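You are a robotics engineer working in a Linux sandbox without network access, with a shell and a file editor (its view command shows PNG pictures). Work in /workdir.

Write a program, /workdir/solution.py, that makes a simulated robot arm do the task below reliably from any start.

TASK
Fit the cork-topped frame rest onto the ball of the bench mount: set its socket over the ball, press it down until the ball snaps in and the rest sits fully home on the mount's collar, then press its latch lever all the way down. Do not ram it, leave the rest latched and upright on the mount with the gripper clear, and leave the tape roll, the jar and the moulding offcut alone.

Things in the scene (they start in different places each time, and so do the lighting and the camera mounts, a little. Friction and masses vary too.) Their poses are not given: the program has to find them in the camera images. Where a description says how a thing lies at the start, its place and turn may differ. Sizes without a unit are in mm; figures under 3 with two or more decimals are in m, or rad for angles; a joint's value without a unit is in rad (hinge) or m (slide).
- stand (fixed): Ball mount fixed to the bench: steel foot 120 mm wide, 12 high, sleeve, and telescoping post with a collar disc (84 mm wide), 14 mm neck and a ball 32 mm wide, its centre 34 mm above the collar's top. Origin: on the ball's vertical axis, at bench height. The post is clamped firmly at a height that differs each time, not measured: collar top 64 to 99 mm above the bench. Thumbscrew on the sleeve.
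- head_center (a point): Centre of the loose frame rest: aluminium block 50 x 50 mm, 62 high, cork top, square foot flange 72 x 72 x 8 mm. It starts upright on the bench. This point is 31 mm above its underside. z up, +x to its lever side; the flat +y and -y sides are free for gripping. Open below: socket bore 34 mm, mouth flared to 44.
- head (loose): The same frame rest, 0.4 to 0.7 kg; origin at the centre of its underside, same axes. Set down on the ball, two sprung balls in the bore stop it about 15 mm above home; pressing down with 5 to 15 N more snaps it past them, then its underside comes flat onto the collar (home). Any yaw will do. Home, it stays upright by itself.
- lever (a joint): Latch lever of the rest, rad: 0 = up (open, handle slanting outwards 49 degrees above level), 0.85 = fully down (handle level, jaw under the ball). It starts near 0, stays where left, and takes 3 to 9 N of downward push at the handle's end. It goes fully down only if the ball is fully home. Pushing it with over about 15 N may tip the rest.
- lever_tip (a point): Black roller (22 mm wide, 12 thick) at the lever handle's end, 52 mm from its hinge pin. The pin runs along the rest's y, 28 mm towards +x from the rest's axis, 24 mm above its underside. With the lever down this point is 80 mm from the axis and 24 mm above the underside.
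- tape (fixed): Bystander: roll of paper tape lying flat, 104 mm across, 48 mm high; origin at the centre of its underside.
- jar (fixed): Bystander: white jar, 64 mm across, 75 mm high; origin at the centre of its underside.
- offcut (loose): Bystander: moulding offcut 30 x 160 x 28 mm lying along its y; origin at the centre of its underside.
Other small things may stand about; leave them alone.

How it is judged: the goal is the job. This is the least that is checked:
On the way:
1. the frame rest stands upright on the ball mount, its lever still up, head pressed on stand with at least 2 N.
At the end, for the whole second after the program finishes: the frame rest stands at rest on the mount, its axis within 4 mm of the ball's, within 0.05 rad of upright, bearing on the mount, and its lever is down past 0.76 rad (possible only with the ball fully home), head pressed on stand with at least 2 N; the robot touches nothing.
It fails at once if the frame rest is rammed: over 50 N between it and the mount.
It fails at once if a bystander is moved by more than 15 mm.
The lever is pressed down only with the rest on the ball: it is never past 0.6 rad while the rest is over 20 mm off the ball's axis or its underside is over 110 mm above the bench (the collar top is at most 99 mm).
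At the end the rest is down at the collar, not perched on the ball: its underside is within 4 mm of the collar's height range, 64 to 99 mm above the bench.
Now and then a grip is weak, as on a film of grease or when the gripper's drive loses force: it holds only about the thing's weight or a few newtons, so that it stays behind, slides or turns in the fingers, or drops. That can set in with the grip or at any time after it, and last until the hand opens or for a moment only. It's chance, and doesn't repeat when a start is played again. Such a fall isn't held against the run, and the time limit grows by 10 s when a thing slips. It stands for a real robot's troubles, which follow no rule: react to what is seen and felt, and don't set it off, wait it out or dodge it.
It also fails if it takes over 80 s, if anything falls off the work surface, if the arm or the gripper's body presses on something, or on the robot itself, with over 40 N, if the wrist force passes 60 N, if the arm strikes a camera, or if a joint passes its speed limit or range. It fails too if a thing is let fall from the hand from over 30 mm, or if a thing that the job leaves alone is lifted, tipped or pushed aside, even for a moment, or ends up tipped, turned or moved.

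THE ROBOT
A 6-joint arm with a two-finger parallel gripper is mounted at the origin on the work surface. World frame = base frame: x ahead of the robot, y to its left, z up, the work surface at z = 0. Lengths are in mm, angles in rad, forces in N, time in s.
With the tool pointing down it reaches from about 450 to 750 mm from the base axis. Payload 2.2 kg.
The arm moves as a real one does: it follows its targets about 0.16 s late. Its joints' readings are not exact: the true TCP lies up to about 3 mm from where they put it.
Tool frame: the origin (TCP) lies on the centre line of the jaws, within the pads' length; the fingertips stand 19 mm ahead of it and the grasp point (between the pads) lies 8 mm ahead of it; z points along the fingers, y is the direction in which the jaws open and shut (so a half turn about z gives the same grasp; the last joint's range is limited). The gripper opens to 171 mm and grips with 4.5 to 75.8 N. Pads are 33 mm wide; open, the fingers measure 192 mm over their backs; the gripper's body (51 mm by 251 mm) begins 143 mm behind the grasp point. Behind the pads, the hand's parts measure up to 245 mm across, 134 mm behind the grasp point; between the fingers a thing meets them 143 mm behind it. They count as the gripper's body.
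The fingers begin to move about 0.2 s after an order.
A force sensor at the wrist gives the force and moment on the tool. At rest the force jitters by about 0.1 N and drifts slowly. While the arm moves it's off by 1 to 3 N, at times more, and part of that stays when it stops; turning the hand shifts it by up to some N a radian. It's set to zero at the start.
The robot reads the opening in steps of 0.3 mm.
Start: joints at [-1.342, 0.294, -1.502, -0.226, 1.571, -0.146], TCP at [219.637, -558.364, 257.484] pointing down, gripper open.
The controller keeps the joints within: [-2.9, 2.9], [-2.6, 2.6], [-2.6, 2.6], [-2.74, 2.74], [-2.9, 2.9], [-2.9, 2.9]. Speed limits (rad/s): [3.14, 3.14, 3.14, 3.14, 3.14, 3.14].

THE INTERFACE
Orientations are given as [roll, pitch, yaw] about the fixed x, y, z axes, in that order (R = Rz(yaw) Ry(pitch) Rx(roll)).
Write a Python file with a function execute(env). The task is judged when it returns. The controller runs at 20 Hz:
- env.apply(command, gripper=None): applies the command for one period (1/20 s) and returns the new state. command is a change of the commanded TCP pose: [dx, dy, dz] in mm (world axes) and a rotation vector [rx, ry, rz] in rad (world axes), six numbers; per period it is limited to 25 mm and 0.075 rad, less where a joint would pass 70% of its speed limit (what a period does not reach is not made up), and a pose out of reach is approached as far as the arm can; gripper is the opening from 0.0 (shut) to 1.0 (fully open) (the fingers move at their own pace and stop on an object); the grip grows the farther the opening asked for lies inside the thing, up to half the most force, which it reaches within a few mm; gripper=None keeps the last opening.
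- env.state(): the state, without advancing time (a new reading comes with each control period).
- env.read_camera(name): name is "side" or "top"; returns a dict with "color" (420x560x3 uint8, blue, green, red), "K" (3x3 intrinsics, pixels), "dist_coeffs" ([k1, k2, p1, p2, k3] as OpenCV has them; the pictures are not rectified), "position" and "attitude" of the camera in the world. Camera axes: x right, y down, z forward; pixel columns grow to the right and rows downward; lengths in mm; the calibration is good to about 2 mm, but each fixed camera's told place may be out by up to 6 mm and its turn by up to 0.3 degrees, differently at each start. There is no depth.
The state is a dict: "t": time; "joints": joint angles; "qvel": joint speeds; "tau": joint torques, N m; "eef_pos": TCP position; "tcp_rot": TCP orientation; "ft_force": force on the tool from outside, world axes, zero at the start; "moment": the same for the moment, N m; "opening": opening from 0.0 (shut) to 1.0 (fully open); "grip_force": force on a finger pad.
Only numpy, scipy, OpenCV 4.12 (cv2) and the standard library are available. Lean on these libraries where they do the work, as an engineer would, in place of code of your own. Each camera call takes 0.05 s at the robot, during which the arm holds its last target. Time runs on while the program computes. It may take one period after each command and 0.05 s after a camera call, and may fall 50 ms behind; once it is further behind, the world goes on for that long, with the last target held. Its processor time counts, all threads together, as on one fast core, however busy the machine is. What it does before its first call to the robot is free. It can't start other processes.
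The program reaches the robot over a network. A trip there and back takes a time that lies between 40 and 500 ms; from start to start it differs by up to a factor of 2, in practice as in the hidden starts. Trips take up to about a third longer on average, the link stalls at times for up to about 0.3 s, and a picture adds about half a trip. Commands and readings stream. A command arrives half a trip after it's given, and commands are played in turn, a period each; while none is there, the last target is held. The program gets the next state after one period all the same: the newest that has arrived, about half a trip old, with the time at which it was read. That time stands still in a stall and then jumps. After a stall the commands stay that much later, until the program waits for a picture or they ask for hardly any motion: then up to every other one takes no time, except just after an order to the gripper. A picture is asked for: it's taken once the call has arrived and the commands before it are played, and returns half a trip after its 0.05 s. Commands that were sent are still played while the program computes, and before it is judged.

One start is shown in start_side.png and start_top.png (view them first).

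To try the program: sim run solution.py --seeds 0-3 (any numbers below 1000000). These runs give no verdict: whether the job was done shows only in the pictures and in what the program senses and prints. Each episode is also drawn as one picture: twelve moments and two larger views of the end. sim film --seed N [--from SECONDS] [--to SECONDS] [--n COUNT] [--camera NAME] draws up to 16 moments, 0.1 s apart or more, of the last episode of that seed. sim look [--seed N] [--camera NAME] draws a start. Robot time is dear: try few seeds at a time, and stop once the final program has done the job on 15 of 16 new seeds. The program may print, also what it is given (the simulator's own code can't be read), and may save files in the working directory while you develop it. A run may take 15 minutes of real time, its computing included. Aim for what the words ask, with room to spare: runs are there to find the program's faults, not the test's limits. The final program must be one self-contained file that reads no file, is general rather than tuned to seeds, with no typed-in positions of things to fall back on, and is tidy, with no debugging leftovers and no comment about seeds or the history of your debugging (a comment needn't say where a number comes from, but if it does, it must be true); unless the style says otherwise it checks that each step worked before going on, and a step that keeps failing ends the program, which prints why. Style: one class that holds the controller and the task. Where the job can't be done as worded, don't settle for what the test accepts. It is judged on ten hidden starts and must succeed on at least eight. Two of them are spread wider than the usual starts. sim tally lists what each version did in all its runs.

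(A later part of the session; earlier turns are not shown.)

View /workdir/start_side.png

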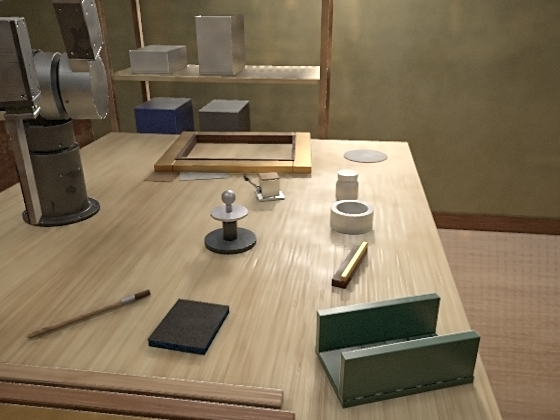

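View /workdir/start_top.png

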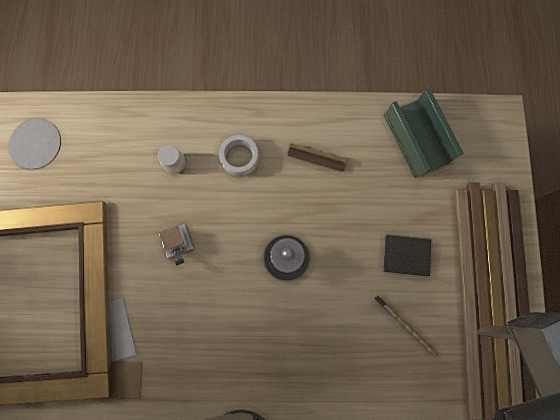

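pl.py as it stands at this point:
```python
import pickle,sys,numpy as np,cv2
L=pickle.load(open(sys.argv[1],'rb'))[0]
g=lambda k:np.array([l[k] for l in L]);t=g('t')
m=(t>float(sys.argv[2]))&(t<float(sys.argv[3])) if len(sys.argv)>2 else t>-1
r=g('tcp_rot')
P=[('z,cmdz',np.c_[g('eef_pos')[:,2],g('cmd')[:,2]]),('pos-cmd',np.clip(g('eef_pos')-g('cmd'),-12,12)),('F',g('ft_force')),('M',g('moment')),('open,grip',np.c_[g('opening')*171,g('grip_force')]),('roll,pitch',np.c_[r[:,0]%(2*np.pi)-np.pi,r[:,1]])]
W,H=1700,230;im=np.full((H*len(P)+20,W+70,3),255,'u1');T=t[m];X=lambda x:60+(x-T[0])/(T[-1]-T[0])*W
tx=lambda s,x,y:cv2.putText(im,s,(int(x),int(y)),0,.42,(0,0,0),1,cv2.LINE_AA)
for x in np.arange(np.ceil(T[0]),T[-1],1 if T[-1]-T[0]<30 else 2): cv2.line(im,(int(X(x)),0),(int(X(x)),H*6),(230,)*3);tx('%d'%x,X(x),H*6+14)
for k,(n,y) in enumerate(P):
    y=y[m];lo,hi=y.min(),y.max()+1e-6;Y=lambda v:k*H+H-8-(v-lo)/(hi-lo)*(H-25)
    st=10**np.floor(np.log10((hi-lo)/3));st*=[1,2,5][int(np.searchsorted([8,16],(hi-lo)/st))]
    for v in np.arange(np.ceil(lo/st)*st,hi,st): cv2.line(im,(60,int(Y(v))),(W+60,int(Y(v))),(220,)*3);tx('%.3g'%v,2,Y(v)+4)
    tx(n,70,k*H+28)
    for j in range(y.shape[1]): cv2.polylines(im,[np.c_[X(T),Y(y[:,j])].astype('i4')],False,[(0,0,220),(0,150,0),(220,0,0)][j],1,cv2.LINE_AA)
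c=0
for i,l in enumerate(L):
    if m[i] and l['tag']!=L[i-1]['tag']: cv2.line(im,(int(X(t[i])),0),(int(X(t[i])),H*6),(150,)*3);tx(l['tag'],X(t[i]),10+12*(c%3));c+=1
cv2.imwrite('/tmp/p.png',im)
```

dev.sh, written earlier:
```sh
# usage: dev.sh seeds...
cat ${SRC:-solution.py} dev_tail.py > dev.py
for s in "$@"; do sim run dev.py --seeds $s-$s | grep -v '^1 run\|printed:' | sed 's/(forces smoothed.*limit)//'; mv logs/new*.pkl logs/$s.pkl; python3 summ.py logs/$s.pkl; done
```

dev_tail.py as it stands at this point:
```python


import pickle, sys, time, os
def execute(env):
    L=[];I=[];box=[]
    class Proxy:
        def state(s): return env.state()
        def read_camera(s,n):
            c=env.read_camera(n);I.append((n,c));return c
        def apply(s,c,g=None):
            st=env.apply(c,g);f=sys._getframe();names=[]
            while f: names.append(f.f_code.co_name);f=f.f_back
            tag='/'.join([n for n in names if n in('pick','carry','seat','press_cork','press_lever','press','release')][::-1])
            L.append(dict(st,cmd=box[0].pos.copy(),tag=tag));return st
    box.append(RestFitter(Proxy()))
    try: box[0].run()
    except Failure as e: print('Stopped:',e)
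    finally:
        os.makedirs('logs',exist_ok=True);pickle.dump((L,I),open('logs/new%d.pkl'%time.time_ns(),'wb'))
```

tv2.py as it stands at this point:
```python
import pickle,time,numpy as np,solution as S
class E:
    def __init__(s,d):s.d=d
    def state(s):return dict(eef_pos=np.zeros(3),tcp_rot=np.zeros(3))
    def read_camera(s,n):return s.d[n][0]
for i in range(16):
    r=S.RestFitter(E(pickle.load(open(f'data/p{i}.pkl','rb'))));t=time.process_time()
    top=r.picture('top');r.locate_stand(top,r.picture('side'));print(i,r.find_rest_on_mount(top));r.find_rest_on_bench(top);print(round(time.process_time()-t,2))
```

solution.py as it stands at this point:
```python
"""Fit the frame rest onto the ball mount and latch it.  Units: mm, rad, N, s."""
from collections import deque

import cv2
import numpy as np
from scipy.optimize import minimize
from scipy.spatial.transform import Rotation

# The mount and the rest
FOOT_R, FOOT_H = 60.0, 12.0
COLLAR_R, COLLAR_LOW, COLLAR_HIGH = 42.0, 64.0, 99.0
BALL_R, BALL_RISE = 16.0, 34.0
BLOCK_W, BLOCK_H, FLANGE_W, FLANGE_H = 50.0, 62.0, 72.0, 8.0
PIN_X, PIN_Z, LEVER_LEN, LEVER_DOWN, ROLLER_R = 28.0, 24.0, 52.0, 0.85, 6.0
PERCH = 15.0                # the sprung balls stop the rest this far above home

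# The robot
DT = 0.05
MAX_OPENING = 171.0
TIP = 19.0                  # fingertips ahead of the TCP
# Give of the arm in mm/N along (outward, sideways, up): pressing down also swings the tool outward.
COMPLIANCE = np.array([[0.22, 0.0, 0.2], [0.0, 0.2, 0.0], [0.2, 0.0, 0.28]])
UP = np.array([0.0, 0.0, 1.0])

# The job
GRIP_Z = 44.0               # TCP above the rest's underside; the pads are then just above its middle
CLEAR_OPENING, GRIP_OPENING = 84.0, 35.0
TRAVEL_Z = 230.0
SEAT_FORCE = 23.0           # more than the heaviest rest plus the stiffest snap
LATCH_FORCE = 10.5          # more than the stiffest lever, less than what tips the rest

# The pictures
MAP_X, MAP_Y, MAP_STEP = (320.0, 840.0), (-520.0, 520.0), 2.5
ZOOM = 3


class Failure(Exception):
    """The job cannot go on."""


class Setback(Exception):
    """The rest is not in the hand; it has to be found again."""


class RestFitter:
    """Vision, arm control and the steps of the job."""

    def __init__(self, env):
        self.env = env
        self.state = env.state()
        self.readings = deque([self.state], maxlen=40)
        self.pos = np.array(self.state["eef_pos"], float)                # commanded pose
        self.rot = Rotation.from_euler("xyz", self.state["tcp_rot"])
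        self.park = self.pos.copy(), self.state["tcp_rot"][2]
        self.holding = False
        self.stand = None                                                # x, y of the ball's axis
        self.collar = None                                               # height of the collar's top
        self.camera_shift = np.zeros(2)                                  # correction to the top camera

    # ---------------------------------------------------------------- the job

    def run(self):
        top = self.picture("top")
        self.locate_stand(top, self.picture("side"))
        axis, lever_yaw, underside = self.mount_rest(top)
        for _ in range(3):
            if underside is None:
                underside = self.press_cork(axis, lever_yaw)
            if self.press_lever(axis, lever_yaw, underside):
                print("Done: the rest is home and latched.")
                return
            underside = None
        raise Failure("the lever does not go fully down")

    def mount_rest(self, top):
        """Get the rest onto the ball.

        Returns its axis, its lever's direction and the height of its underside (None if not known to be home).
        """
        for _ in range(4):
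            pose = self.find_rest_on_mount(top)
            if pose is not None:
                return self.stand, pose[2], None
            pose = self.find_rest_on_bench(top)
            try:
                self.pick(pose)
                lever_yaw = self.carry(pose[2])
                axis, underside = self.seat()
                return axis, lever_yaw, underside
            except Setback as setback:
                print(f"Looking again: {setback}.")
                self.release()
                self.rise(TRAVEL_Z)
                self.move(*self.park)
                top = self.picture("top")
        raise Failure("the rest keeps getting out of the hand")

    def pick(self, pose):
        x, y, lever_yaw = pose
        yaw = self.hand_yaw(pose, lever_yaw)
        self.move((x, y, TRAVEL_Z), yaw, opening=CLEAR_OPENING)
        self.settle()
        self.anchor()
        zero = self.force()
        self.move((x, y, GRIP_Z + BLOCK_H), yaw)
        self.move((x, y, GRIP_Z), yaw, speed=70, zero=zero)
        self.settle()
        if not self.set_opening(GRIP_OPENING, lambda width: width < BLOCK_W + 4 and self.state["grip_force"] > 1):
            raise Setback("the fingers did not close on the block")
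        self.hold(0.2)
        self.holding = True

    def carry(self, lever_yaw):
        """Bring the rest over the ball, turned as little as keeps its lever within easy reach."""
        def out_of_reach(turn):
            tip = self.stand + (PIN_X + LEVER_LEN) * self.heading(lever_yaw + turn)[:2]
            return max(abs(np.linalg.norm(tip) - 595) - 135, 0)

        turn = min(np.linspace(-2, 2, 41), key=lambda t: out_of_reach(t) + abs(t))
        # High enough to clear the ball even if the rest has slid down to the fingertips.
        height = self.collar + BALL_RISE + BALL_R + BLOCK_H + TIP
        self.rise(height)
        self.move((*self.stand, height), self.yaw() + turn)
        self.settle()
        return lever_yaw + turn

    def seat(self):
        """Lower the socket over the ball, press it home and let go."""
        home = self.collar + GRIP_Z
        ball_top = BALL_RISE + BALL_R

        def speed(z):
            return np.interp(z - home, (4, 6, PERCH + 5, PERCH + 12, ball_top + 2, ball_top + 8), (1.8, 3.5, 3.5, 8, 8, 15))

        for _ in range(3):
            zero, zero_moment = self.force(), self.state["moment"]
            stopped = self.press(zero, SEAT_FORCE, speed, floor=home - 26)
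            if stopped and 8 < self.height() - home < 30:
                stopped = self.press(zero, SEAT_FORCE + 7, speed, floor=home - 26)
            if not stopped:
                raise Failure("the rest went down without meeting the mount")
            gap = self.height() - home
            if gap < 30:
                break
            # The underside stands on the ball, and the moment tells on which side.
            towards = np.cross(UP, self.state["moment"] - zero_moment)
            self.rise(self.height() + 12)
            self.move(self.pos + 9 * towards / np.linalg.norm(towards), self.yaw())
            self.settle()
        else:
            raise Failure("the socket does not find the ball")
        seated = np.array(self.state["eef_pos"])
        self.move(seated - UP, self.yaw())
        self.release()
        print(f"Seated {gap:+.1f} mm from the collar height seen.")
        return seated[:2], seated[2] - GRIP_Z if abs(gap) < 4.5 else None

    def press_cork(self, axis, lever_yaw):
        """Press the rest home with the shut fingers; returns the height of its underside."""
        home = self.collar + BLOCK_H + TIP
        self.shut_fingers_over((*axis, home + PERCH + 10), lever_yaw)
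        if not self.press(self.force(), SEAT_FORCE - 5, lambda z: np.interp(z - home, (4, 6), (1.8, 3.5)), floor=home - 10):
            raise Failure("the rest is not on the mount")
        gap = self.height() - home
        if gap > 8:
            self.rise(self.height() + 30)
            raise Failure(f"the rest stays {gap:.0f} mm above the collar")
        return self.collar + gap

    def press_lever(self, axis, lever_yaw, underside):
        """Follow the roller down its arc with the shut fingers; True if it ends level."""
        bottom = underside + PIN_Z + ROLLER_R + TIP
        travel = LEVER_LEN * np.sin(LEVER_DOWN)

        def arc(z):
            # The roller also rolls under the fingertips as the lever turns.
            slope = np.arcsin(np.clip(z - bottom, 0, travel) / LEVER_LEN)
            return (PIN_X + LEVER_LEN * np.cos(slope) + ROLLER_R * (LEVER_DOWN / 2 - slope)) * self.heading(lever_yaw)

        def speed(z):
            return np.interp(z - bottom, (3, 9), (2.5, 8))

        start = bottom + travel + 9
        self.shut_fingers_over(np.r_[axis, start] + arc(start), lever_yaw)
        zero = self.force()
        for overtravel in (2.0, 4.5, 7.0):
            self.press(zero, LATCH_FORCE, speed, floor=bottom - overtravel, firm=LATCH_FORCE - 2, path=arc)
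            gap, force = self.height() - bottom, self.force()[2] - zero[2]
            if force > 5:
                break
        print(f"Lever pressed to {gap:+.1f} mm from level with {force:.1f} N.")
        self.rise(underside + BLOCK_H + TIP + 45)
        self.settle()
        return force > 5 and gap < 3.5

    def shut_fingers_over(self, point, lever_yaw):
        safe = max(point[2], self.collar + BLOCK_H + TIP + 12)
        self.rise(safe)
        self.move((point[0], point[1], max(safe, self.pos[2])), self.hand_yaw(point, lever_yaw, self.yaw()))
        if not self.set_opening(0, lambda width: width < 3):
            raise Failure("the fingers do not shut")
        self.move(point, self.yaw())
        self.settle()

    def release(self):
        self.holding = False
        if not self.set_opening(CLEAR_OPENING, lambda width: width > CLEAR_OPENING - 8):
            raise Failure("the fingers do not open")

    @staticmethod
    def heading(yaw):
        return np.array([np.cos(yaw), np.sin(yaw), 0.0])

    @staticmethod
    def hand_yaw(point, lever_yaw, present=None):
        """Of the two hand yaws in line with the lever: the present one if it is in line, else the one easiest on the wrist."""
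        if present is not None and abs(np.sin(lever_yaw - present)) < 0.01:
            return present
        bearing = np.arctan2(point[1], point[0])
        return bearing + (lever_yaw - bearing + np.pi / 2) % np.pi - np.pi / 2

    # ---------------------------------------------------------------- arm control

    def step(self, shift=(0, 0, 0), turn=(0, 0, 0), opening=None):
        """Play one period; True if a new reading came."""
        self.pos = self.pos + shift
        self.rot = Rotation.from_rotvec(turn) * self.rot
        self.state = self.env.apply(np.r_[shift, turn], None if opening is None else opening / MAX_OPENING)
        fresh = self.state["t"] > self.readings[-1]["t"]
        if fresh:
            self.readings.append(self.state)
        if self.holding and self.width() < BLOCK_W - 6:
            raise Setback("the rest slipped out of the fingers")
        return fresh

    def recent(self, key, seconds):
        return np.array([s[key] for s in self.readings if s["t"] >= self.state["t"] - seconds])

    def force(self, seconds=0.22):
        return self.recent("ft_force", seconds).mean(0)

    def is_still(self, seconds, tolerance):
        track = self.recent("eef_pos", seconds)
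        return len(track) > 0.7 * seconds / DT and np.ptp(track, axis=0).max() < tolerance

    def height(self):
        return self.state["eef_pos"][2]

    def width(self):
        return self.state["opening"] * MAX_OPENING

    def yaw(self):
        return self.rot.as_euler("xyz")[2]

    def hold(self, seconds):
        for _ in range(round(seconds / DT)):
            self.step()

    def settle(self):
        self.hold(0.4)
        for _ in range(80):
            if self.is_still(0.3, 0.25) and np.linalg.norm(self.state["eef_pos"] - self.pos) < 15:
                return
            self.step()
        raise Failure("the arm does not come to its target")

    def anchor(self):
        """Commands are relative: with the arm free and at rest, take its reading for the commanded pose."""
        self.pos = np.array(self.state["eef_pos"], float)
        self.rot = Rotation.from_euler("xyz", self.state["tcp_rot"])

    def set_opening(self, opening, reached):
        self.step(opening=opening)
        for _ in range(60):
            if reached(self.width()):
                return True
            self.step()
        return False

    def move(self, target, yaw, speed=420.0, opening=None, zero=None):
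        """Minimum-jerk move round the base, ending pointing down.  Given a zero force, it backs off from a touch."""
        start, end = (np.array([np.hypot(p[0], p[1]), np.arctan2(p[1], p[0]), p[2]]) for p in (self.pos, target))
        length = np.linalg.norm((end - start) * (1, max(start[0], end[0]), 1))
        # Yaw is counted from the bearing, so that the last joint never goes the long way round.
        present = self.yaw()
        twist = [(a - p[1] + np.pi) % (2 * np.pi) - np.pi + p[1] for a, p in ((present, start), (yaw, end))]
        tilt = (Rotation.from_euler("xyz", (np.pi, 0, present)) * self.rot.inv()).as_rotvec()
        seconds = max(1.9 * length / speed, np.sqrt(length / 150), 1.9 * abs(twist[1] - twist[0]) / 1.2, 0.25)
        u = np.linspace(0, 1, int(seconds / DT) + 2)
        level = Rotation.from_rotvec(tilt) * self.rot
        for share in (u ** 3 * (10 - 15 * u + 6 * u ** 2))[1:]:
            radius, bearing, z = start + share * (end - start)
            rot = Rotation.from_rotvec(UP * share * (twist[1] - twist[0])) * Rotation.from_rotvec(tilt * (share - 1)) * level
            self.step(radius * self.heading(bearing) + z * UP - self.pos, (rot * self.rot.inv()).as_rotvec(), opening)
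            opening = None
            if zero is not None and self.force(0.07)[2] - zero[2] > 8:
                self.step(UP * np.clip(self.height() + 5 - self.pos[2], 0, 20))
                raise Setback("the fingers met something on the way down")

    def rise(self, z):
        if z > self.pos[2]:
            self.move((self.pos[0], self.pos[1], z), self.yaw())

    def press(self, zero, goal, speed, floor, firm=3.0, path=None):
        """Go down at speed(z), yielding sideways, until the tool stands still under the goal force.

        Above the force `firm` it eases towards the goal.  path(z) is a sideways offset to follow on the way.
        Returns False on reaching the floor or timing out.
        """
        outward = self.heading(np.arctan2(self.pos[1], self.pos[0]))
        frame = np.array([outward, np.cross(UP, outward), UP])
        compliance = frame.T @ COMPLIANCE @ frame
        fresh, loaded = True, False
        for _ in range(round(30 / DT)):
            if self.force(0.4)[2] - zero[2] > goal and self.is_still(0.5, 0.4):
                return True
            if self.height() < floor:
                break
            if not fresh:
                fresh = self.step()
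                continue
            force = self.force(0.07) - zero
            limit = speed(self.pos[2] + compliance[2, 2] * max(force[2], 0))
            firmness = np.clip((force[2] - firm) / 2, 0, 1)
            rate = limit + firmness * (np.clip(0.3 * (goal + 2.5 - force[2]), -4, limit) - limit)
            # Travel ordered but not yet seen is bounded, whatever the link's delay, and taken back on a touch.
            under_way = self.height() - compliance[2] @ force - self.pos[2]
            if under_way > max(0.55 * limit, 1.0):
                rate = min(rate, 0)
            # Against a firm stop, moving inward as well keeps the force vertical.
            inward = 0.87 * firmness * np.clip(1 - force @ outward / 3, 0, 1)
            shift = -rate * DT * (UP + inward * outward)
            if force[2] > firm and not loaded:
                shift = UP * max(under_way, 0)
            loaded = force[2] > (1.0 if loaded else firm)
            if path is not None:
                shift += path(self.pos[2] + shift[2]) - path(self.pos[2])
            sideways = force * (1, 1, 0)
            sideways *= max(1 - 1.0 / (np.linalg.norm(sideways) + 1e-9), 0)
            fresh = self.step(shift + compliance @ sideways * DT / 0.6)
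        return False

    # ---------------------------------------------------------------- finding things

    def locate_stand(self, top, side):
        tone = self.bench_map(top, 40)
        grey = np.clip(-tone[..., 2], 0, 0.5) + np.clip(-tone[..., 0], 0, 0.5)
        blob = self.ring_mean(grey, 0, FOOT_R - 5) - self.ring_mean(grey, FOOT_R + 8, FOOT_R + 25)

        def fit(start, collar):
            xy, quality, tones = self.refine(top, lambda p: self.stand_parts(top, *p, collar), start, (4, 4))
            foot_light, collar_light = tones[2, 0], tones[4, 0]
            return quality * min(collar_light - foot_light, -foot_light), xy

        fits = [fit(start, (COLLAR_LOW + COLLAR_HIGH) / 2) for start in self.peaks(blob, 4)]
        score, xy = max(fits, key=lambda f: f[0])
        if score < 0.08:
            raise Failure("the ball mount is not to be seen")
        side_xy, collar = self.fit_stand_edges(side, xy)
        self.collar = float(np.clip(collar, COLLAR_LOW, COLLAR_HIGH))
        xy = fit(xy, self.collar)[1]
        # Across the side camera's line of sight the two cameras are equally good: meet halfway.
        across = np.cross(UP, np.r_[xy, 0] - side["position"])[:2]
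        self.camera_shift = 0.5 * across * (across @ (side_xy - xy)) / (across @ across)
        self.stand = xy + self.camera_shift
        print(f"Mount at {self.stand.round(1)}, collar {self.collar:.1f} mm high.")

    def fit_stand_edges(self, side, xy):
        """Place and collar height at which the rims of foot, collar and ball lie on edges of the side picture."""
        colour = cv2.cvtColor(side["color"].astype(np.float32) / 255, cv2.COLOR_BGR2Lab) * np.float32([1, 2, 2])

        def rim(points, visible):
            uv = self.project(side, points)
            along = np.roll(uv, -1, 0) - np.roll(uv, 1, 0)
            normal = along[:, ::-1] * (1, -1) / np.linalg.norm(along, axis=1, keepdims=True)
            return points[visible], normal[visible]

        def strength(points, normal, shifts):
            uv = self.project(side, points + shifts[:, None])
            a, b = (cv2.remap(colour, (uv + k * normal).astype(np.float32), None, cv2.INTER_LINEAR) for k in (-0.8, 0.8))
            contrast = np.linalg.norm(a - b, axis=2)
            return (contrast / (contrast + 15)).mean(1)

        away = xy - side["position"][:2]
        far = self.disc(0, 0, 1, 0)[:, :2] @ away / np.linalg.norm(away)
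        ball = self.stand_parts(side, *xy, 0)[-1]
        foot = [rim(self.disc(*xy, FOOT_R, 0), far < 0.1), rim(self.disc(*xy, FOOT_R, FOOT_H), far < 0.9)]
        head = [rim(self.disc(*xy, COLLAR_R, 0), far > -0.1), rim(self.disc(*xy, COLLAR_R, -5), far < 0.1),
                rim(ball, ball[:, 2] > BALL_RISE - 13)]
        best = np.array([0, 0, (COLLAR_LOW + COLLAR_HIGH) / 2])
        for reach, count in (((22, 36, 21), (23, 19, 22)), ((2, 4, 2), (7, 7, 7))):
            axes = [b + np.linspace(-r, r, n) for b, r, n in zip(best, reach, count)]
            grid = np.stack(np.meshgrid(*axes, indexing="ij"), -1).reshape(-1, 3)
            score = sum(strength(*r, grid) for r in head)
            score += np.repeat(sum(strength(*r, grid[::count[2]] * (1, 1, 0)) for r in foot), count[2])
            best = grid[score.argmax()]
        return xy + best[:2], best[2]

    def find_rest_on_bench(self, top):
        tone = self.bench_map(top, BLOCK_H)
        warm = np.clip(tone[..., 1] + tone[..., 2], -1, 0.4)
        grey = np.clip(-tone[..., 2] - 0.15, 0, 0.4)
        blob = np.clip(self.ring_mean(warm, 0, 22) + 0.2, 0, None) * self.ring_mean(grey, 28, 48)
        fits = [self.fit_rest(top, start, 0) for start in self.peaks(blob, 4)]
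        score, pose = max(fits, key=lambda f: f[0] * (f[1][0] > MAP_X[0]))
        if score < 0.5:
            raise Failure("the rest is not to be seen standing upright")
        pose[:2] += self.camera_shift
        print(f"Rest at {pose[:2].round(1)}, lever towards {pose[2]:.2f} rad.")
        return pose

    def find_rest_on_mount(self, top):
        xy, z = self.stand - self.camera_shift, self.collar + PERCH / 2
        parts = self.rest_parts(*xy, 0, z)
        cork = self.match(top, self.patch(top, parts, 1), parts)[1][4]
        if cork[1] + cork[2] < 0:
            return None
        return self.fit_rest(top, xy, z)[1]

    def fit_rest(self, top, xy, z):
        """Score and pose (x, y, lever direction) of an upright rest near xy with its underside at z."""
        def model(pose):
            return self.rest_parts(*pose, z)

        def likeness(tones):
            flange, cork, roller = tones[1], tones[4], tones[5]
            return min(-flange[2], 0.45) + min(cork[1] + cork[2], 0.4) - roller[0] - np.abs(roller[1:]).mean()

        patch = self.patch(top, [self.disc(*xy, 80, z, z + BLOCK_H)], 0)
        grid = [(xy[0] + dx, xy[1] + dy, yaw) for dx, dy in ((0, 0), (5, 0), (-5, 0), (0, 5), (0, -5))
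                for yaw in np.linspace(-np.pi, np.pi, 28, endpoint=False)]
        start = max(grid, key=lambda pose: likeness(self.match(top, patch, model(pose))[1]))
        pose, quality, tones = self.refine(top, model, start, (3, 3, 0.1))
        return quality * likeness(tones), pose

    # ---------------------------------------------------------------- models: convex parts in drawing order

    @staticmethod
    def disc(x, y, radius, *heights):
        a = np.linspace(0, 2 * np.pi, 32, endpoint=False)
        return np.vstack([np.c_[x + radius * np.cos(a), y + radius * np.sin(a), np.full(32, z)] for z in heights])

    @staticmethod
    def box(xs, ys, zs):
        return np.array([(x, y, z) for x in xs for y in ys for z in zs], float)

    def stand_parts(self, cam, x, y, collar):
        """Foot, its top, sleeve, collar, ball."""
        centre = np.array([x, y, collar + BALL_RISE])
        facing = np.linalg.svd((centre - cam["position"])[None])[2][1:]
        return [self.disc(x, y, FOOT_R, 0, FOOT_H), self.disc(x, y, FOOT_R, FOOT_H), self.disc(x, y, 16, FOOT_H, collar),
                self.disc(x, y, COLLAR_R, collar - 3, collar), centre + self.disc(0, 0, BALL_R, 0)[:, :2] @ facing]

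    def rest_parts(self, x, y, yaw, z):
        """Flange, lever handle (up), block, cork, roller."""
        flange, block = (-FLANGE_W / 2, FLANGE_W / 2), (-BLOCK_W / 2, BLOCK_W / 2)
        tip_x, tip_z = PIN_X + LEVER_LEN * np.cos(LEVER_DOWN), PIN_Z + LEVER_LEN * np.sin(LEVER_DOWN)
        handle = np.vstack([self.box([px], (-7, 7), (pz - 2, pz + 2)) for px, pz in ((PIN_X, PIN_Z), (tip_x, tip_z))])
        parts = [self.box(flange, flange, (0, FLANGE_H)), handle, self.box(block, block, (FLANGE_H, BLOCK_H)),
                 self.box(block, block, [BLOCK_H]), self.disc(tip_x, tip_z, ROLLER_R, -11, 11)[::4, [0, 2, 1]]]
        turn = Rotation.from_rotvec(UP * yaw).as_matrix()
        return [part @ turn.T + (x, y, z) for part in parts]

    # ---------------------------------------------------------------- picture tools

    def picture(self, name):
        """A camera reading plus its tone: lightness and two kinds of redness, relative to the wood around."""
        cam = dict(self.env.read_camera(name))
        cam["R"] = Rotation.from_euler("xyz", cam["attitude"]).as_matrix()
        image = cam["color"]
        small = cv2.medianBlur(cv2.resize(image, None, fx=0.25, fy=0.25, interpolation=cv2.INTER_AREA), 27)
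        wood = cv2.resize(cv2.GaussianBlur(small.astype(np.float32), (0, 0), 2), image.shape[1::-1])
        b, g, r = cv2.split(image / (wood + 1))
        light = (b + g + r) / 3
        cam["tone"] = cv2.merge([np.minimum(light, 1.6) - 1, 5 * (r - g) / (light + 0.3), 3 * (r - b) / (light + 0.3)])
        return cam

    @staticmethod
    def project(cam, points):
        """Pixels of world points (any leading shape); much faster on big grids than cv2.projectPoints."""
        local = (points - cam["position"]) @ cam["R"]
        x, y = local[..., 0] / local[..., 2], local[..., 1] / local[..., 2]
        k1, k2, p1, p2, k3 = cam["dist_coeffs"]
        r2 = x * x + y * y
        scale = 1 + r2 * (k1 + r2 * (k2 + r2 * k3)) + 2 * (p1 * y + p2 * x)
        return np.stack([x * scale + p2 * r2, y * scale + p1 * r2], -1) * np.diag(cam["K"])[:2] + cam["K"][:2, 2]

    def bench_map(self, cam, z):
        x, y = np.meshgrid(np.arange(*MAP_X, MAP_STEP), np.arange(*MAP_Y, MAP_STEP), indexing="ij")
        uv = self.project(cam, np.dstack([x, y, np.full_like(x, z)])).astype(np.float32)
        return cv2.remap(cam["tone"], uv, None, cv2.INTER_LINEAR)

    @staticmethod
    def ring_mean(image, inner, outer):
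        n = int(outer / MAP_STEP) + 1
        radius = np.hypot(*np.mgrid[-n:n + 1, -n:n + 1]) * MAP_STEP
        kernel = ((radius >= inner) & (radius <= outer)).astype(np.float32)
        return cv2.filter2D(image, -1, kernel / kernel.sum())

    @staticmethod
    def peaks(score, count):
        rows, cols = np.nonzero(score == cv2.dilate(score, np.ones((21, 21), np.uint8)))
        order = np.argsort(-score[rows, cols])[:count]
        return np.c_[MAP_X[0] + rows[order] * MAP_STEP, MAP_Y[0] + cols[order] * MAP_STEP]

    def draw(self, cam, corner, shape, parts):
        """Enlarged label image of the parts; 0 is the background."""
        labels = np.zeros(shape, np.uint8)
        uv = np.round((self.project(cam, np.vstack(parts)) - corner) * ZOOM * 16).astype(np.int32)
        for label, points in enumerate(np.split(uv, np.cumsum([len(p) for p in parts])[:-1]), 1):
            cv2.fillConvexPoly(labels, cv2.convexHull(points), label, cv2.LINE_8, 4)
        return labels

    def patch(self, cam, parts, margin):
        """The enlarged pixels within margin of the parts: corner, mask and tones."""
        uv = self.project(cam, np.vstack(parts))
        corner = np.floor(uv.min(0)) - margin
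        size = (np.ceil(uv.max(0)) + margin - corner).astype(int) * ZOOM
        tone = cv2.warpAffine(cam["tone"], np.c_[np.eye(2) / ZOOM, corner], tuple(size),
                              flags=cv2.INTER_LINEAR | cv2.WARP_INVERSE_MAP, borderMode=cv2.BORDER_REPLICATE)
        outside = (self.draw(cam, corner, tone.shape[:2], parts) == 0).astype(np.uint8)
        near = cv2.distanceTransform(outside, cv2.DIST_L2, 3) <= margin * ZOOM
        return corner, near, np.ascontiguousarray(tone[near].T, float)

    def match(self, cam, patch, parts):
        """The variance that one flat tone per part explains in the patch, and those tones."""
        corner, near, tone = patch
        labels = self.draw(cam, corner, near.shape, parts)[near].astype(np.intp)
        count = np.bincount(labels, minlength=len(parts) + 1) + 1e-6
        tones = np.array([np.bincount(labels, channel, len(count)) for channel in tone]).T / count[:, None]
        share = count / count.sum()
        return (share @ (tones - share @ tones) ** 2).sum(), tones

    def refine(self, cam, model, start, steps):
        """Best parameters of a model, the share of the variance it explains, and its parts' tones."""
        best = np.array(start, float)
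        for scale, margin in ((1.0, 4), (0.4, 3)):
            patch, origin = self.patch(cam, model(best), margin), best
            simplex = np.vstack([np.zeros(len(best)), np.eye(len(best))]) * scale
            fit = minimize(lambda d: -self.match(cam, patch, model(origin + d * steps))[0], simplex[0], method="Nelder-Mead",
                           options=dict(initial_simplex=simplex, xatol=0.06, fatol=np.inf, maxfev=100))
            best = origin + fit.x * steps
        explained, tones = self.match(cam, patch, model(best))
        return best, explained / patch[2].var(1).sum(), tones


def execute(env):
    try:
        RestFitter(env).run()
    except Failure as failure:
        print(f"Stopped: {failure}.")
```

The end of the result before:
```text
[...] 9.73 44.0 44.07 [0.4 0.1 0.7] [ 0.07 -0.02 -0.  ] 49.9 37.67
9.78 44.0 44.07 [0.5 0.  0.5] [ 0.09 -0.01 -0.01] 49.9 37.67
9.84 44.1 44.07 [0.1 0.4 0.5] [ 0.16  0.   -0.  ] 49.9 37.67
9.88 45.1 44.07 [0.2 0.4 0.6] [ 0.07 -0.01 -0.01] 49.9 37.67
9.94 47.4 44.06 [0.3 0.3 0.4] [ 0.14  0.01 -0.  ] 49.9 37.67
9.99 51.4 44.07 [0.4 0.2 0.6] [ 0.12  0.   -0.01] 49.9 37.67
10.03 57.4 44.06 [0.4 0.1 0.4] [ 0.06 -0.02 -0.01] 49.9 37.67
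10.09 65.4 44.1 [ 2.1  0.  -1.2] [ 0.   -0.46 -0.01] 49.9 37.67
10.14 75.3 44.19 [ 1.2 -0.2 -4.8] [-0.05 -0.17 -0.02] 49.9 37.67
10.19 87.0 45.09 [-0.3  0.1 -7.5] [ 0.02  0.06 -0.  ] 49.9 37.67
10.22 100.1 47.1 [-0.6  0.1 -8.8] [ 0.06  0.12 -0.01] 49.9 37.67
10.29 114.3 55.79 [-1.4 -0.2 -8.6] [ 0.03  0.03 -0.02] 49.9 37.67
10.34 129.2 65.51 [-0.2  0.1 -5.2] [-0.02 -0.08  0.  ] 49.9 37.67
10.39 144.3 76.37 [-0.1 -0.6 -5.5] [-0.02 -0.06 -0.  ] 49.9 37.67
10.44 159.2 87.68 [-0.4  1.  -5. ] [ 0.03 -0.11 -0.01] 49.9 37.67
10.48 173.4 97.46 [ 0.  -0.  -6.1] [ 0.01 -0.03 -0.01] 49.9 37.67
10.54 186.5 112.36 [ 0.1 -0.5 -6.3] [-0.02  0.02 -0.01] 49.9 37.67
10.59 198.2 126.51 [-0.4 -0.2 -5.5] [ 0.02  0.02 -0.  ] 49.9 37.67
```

```bash
cd /workdir; python3 - <<'E'
s=open('solution.py').read()
def rep(a,b):
    global s
    assert a in s,a
    s=s.replace(a,b)
rep('''self.height() - compliance[2] @ force - self.pos[2]
            if under_way > max(0.55 * limit, 1.0):
                rate = min(rate, 0)
''','''self.height() - max(compliance[2] @ force, 0) - self.pos[2]
            if force[2] < firm and under_way > max(0.55 * limit, 1.2):
                rate = 0
''')
rep('''        if not self.set_opening(GRIP_OPENING, lambda width: width < BLOCK_W + 4 and self.state["grip_force"] > 1):
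            raise Setback("the fingers did not close on the block")
        self.hold(0.2)
        self.holding = True
''','''        for _ in range(3):
            closed = self.set_opening(GRIP_OPENING, lambda width: width < BLOCK_W + 3)
            self.hold(0.3)
            if not closed or self.width() < BLOCK_W - 3:
                raise Setback("the fingers did not close on the block")
            if self.state["grip_force"] > FIRM_GRIP:
                self.holding = True
                return
            print("The grip is weak; gripping again.")
            self.release()
        raise Setback("the grip stays weak")
''')
rep("TRAVEL_Z = 230.0\n","FIRM_GRIP = 30.0            # a sound grip reads about 38 N\nTRAVEL_Z = 230.0\n")
open('solution.py','w').write(s)
E
bash dev.sh 5 14 11 1 0 3
```

```text
seed 5: ran (44.93 s, 0.73 s of it while the program computed)
  peaks : {'wrist_N': 22.07, 'joint_speed': 0.27}
    Mount at [542.8  37.9], collar 98.5 mm high.
    Rest at [666.9 -63.8], lever towards 2.49 rad.
    Seated +0.1 mm from the collar height seen.
    Lever pressed to -2.0 mm from level with 7.2 N.
    Done: the rest is home and latched.
seed 5 drawn, picture: /workdir/pics/film_22_5.png
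   >> seat/press 12.9-28.9s Fz 25.8 lat 6.5 |F| 26.5 dxy [0.4 0.7] | press_lever/press 32.9-41.7s Fz 7.7 lat 2.5 |F| 8.1 dxy [-17.6  14.3]
seed 14: ran (44.31 s, 0.66 s of it while the program computed)
  peaks : {'wrist_N': 16.5, 'joint_speed': 0.37}
    Mount at [665.2 244. ], collar 82.5 mm high.
    Rest at [469.1 -88.1], lever towards 2.15 rad.
    Stopped: the rest went down without meeting the mount
seed 14 drawn, picture: /workdir/pics/film_23_14.png
   >> seat/press 12.9-42.9s Fz 22.1 lat 9.0 |F| 22.2 dxy [-0.6 -1.5]
seed 11: ran (72.88 s, 0.76 s of it while the program computed)
  peaks : {'wrist_N': 21.15, 'joint_speed': 0.25}
    Mount at [ 491.3 -222.4], collar 86.5 mm high.
    Rest at [582.1 299.3], lever towards -3.00 rad.
    Seated -13.1 mm from the collar height seen.
    Lever pressed to -2.1 mm from level with 5.5 N.
    Done: the rest is home and latched.
seed 11 drawn, picture: /workdir/pics/film_24_11.png
   >> seat/press 15.8-44.5s Fz 26.2 lat 6.1 |F| 26.4 dxy [-5.8 -4.2] | press_cork/press 48.3-59.2s Fz 18.9 lat 4.7 |F| 19.3 dxy [ 0.3 -0.3] | press_lever/press 61.0-69.6s Fz 5.8 lat 2.5 |F| 6.2 dxy [-22.4  -3.6]
seed 1: ran (46.27 s, 0.7 s of it while the program computed)
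  peaks : {'wrist_N': 22.52, 'joint_speed': 0.28}
    Mount at [523.1  79. ], collar 64.0 mm high.
    Rest at [ 516.5 -202.1], lever towards 2.62 rad.
    Seated +0.8 mm from the collar height seen.
    Lever pressed to -2.1 mm from level with 8.3 N.
    Done: the rest is home and latched.
seed 1 drawn, picture: /workdir/pics/film_25_1.png
   >> seat/press 11.7-30.6s Fz 26.5 lat 8.5 |F| 27.0 dxy [-4.  -6.7] | press_lever/press 34.6-43.0s Fz 8.5 lat 5.5 |F| 10.1 dxy [-19.5  12.2]
seed 0: ran (49.78 s, 0.83 s of it while the program computed)
  peaks : {'wrist_N': 19.65, 'joint_speed': 0.25}
    Mount at [ 528.7 -279.9], collar 95.8 mm high.
    Rest at [627.3 237.4], lever towards 1.67 rad.
    Seated +0.4 mm from the collar height seen.
    Lever pressed to -2.0 mm from level with 9.1 N.
    Done: the rest is home and latched.
seed 0 drawn, picture: /workdir/pics/film_26_0.png
   >> seat/press 15.4-33.1s Fz 25.4 lat 12.5 |F| 25.7 dxy [-2.1 -0.2] | press_lever/press 37.3-46.5s Fz 9.5 lat 2.1 |F| 9.7 dxy [-0.4 22. ]
seed 3: ran (46.2 s, 0.68 s of it while the program computed)
  peaks : {'wrist_N': 23.71, 'joint_speed': 0.23}
    Mount at [471.6  62.2], collar 65.8 mm high.
    Rest at [ 570.2 -320.2], lever towards 0.50 rad.
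    Seated +1.3 mm from the collar height seen.
    Lever pressed to -1.8 mm from level with 10.8 N.
    Done: the rest is home and latched.
seed 3 drawn, picture: /workdir/pics/film_27_3.png
   >> seat/press 13.1-29.9s Fz 26.1 lat 10.0 |F| 26.6 dxy [0.6 2.6] | press_lever/press 34.0-42.8s Fz 11.2 lat 2.8 |F| 11.3 dxy [20. 10.]
```

```bash
cd /workdir; python3 pl.py logs/11.pkl 9 73; cp /tmp/p.png /tmp/p2.png; python3 pl.py logs/14.pkl 8 43
```

View /tmp/p.png

View /tmp/p2.png

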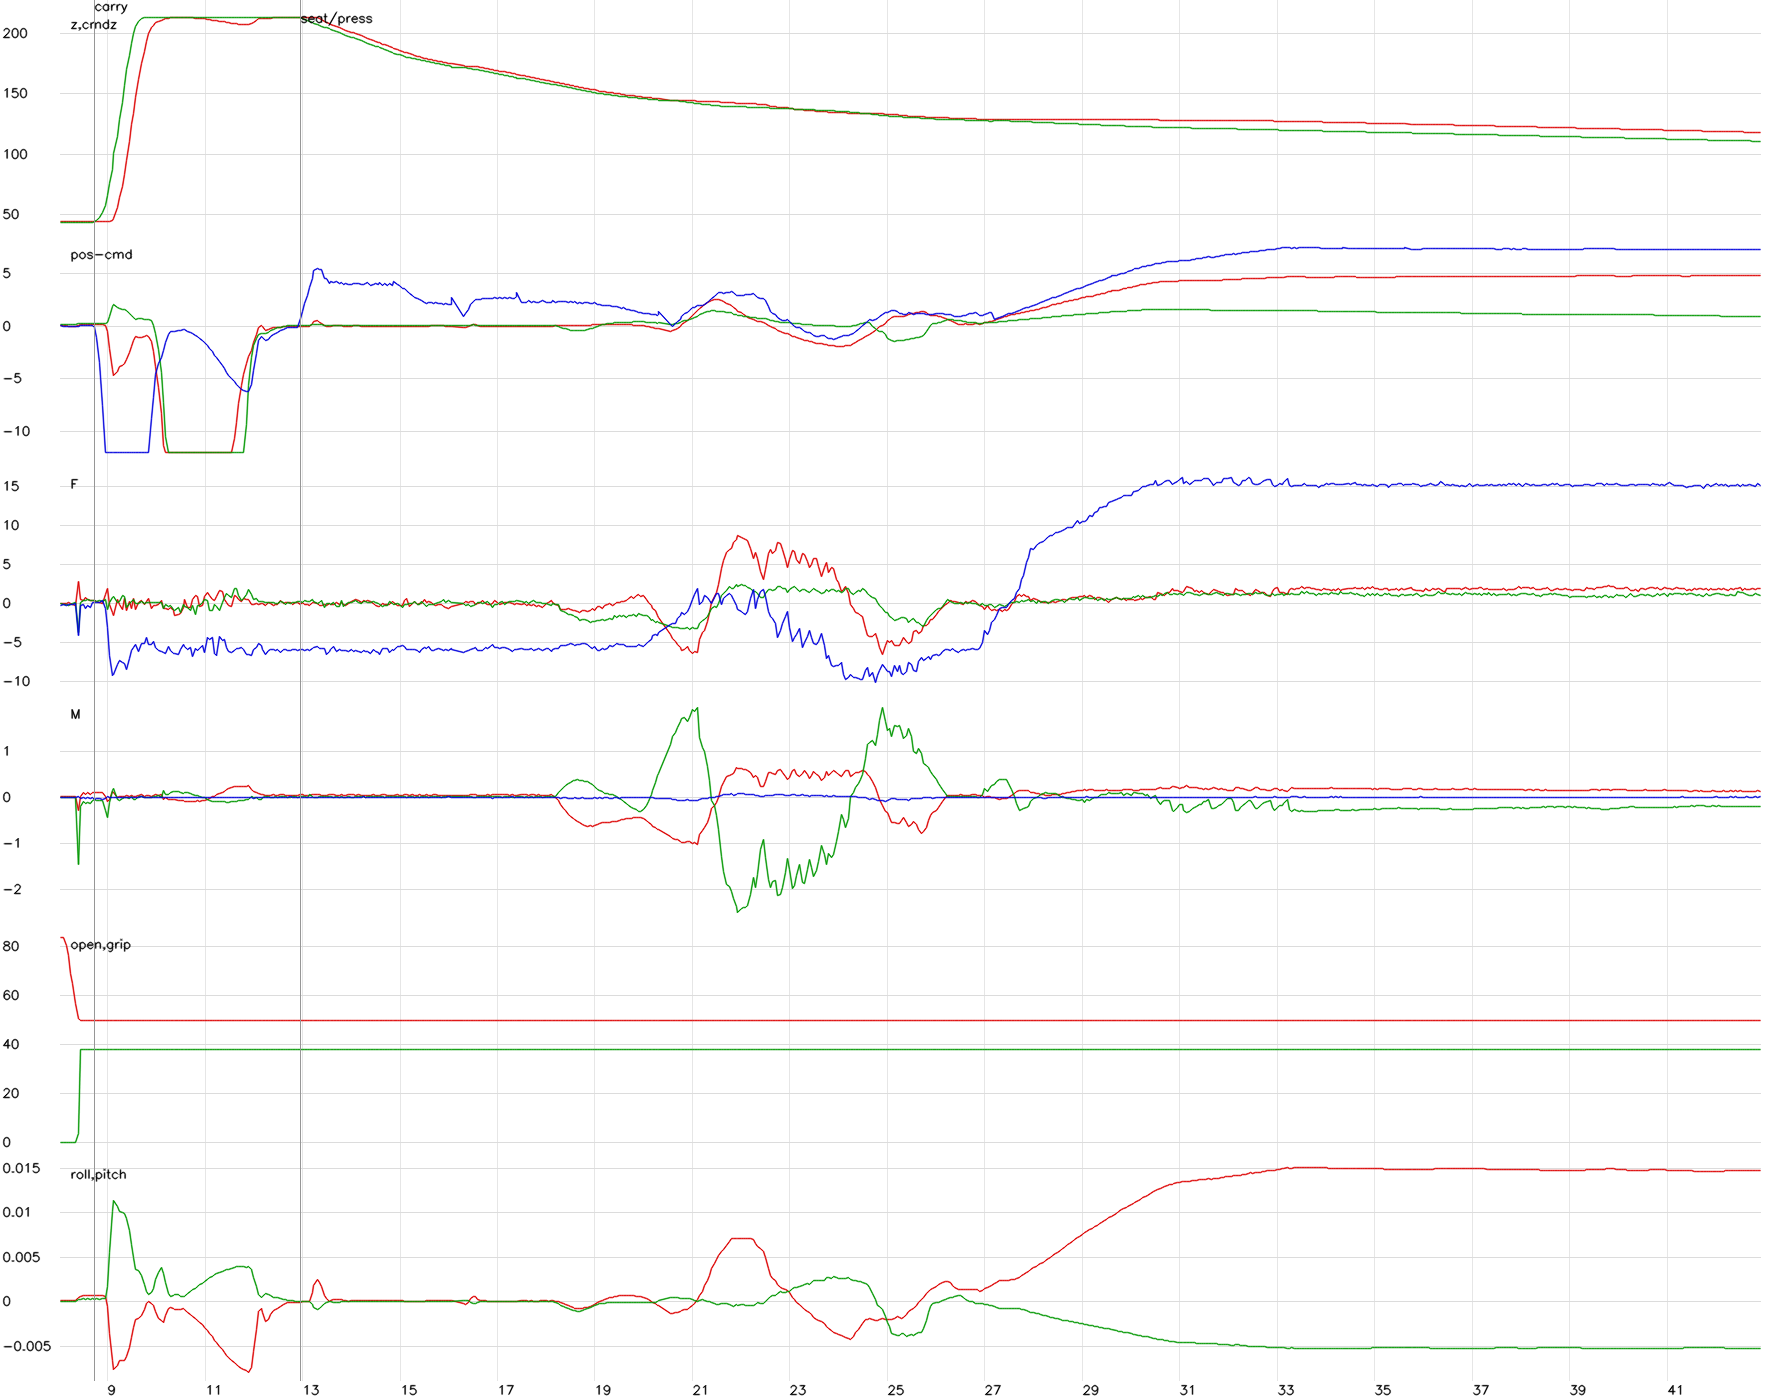

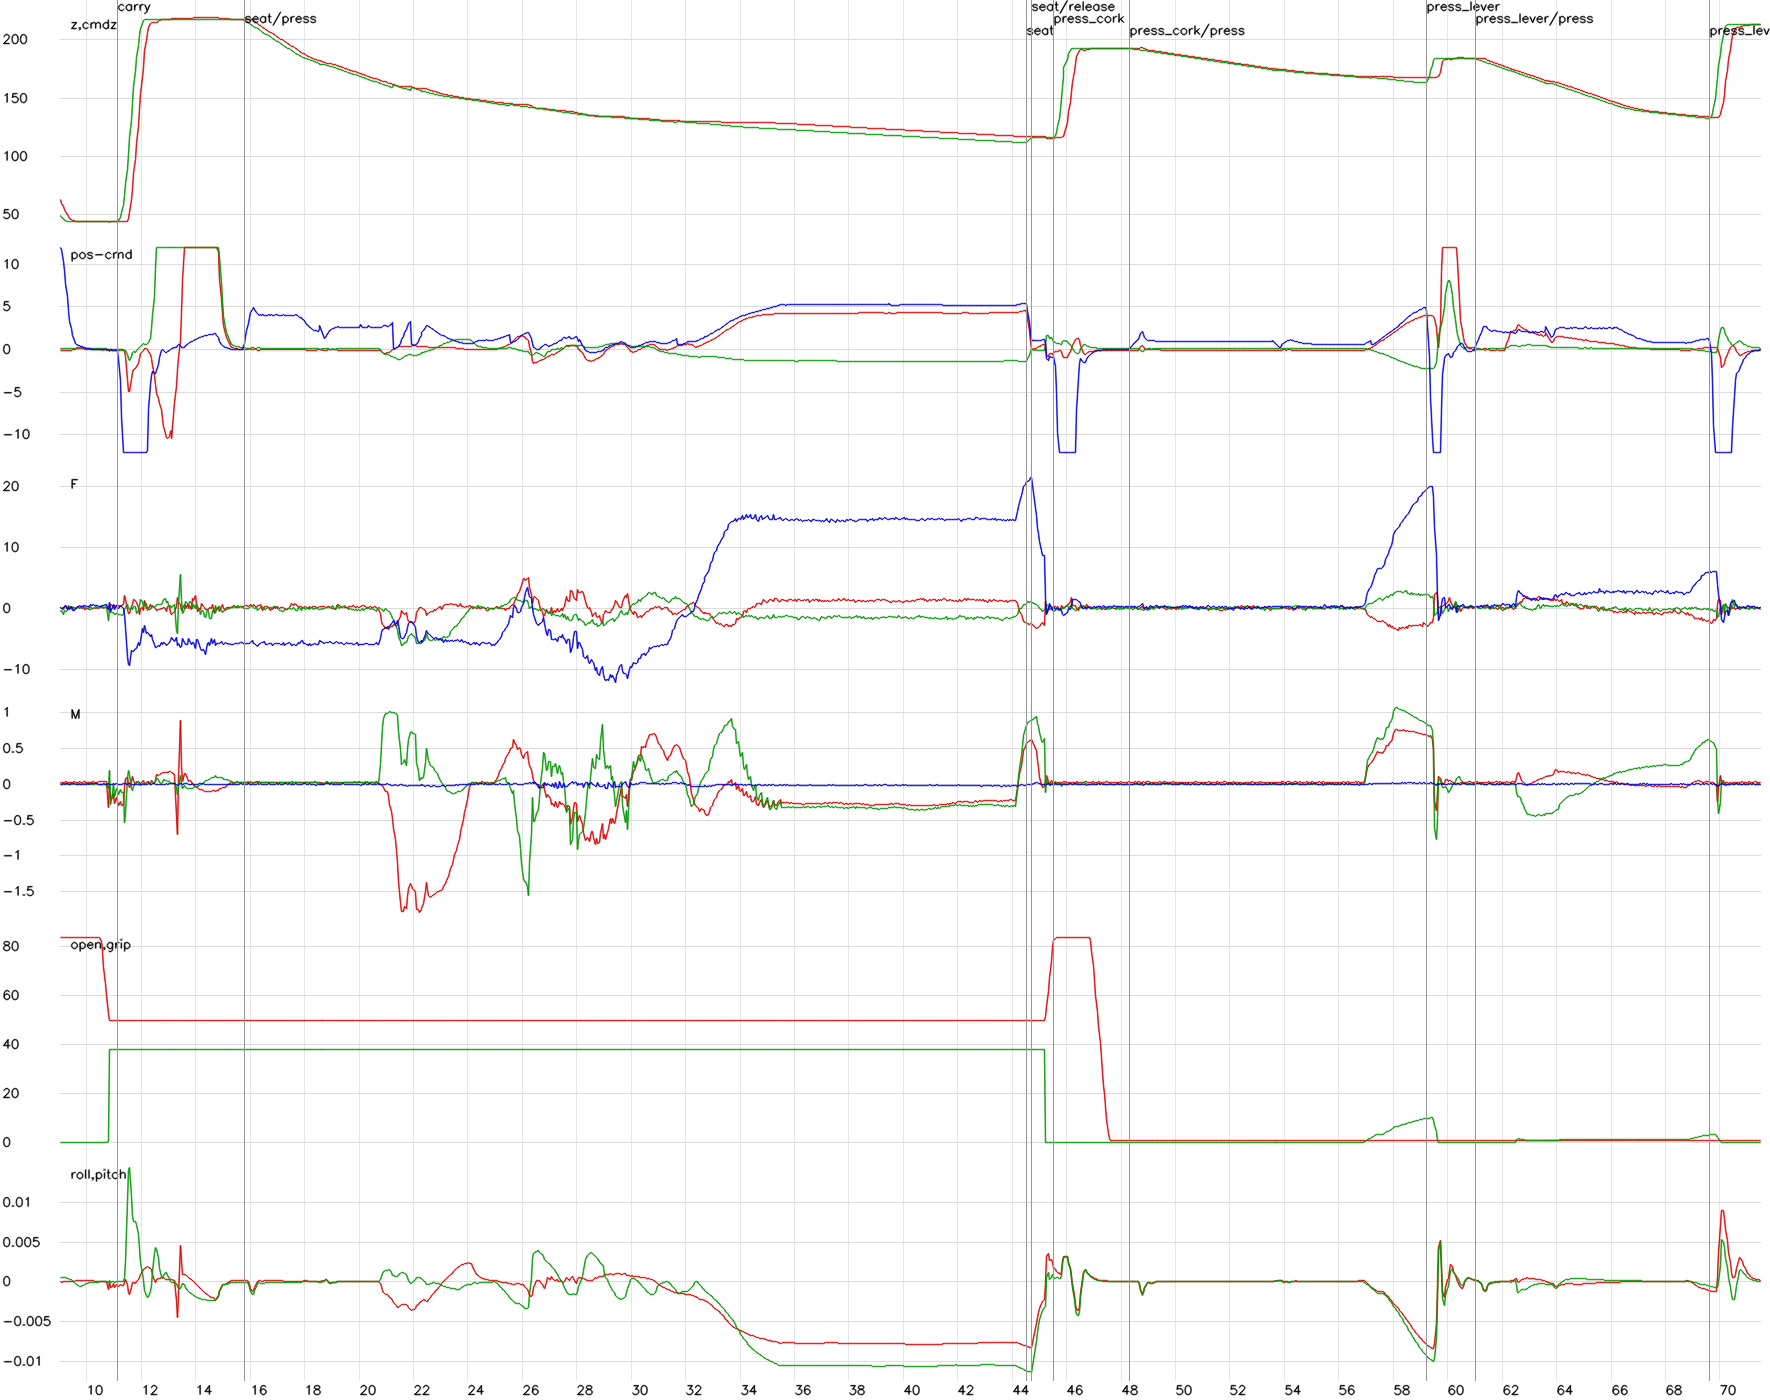

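```bash
cd /workdir; python3 - <<'E'
s=open('solution.py').read()
def rep(a,b):
    global s
    assert a in s,a
    s=s.replace(a,b)
rep('''SEAT_FORCE = 23.0           # more than the heaviest rest plus the stiffest snap
''','''SEAT_FORCE = 16.0           # enough for most snaps, too little to slide the pads down the block
HARD_SEAT_FORCE = 27.0      # more than the heaviest rest plus the stiffest snap
''')
rep('''            stopped = self.press(zero, SEAT_FORCE, speed, floor=home - 26)
            if stopped and 8 < self.height() - home < 30:
                stopped = self.press(zero, SEAT_FORCE + 7, speed, floor=home - 26)
            if not stopped:
                raise Failure("the rest went down without meeting the mount")
            gap''','''            self.press(zero, SEAT_FORCE, speed, floor=home - 10)
            if 9 < self.height() - home < 30:
                self.press(zero, HARD_SEAT_FORCE, speed, floor=home + 5)
                self.press(zero, SEAT_FORCE, speed, floor=home - 10)
            gap''')
rep('''        if not self.press(self.force(), SEAT_FORCE - 5, lambda z: np.interp(z - home, (4, 6), (1.8, 3.5)), floor=home - 10):
            raise''','''        if not self.press(self.force(), SEAT_FORCE + 2, lambda z: np.interp(z - home, (4, 10), (1.8, 7)), floor=home - 10):
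            raise''')
rep('''        for _ in range(4):
            pose = self.find_rest_on_mount(top)
            if pose is not None:
                return self.stand, pose[2], None
''','''        lever_yaw = None
        for _ in range(4):
            if lever_yaw is not None and self.cork_on_mount(top):
                print("The rest has dropped onto the ball.")
                yaws = lever_yaw + np.linspace(-0.6, 0.6, 7)
                pose = self.fit_rest(top, self.stand - self.camera_shift, self.collar + PERCH / 2, yaws)[1]
                return self.stand, pose[2], None
''')
rep('''    def find_rest_on_mount(self, top):
        xy, z = self.stand - self.camera_shift, self.collar + PERCH / 2
        parts = self.rest_parts(*xy, 0, z)
        cork = self.match(top, self.patch(top, parts, 1), parts)[1][4]
        if cork[1] + cork[2] < 0:
            return None
        return self.fit_rest(top, xy, z)[1]
''','''    def cork_on_mount(self, top):
        parts = self.rest_parts(*(self.stand - self.camera_shift), 0, self.collar + PERCH / 2)
        cork = self.match(top, self.patch(top, parts, 1), parts)[1][4]
        return cork[1] + cork[2] > -0.15
''')
rep("def fit_rest(self, top, xy, z):","def fit_rest(self, top, xy, z, yaws):")
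rep('''(0, 5), (0, -5))
                for yaw in np.linspace(-np.pi, np.pi, 28, endpoint=False)]''','''(0, 5), (0, -5)) for yaw in yaws]''')
rep("        fits = [self.fit_rest(top, start, 0) for","        yaws = np.linspace(-np.pi, np.pi, 28, endpoint=False)\n        fits = [self.fit_rest(top, start, 0, yaws) for")
open('solution.py','w').write(s)
t=open('dev_tail.py').read()
t=t.replace("            st=env.apply(c,g);f=","""            if INJECT and L and not inj and eval(INJECT,dict(l=L[-1],np=np,r=box[0])): inj.append(len(L))
            if inj and len(L)==inj[0]: g=0.305
            if inj and len(L)==inj[0]+7: g=35/171
            st=env.apply(c,g);f=""").replace("L=[];","inj=[];L=[];")
open('dev_tail.py','w').write(t)
d=open('dev.sh').read().replace("dev_tail.py > dev.py",'dev_tail.py > dev.py; echo "INJECT=\\"$INJ\\"" >> dev.py')
open('dev.sh','w').write(d)
E
sed -i 's/r.find_rest_on_mount(top)/r.cork_on_mount(top)/' tv2.py; python3 tv2.py | grep -c False
bash dev.sh 14 11 4 7 13 10
```

```text
16
seed 14: ran (45.0 s, 0.8 s of it while the program computed)
  peaks : {'wrist_N': 10.73, 'joint_speed': 0.36}
    Mount at [665.2 244. ], collar 82.5 mm high.
    Rest at [469.1 -88.1], lever towards 2.15 rad.
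    Seated +2.2 mm from the collar height seen.
    Lever pressed to -2.0 mm from level with 7.2 N.
    Done: the rest is home and latched.
seed 14 drawn, picture: /workdir/pics/film_28_14.png
   >> seat/press 13.0-28.8s Fz 16.2 lat 9.1 |F| 16.2 dxy [-0.5 -1.6] | press_lever/press 32.8-41.7s Fz 7.6 lat 2.2 |F| 7.6 dxy [-11.2  19.3]
seed 11: ran (49.43 s, 0.69 s of it while the program computed)
  peaks : {'wrist_N': 14.34, 'joint_speed': 0.25}
    Mount at [ 491.3 -222.4], collar 86.5 mm high.
    Rest at [582.1 299.3], lever towards -3.00 rad.
    Seated -1.2 mm from the collar height seen.
    Lever pressed to -2.0 mm from level with 7.5 N.
    Done: the rest is home and latched.
seed 11 drawn, picture: /workdir/pics/film_29_11.png
   >> seat/press 15.8-33.5s Fz 18.0 lat 6.6 |F| 18.4 dxy [-2.9 -3.9] | press_lever/press 37.5-46.2s Fz 8.1 lat 3.2 |F| 8.7 dxy [-22.5  -4.1]
seed 4: ran (47.48 s, 0.71 s of it while the program computed)
  peaks : {'wrist_N': 13.0, 'joint_speed': 0.24}
    Mount at [ 585.  -135.5], collar 82.5 mm high.
    Rest at [668.  123.9], lever towards -2.47 rad.
    Seated +0.4 mm from the collar height seen.
    Lever pressed to -2.1 mm from level with 7.3 N.
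    Done: the rest is home and latched.
seed 4 drawn, picture: /workdir/pics/film_30_4.png
   >> seat/press 14.2-31.0s Fz 17.3 lat 8.6 |F| 17.4 dxy [ 1.  -4.6] | press_lever/press 35.1-44.1s Fz 7.7 lat 2.1 |F| 7.7 dxy [-16.5 -14.5]
seed 7: ran (48.65 s, 0.74 s of it while the program computed)
  peaks : {'wrist_N': 14.11, 'joint_speed': 0.24}
    Mount at [515.6 143.8], collar 82.5 mm high.
    Rest at [ 651.9 -101.4], lever towards 0.81 rad.
    Seated -2.4 mm from the collar height seen.
    Lever pressed to -2.0 mm from level with 7.4 N.
    Done: the rest is home and latched.
seed 7 drawn, picture: /workdir/pics/film_31_7.png
   >> seat/press 13.2-32.5s Fz 17.6 lat 7.0 |F| 17.9 dxy [4.4 2.4] | press_lever/press 36.5-45.3s Fz 8.1 lat 1.6 |F| 8.2 dxy [16.  16.2]
seed 13: ran (47.48 s, 0.76 s of it while the program computed)
  peaks : {'wrist_N': 13.16, 'joint_speed': 0.29}
    Mount at [510.1 109.3], collar 99.0 mm high.
    Rest at [587.6 -80.7], lever towards -0.58 rad.
    Seated -0.9 mm from the collar height seen.
    Lever pressed to -2.0 mm from level with 10.1 N.
    Done: the rest is home and latched.
seed 13 drawn, picture: /workdir/pics/film_32_13.png
   >> seat/press 12.3-30.8s Fz 17.6 lat 7.6 |F| 17.7 dxy [ 0.5 -3.4] | press_lever/press 34.8-44.3s Fz 10.5 lat 4.5 |F| 11.3 dxy [ 19. -12.]
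seed 10: ran (47.47 s, 0.72 s of it while the program computed)
  peaks : {'wrist_N': 14.98, 'joint_speed': 0.29}
    Mount at [ 502.1 -258.5], collar 97.2 mm high.
    Rest at [574.6  89.4], lever towards 1.74 rad.
    Seated -0.0 mm from the collar height seen.
    Lever pressed to -2.0 mm from level with 7.2 N.
    Done: the rest is home and latched.
seed 10 drawn, picture: /workdir/pics/film_33_10.png
   >> seat/press 13.6-31.5s Fz 18.9 lat 8.3 |F| 19.2 dxy [ 0.2 -1.8] | press_lever/press 35.6-44.1s Fz 8.0 lat 3.8 |F| 8.8 dxy [-2.8 23.2]
```

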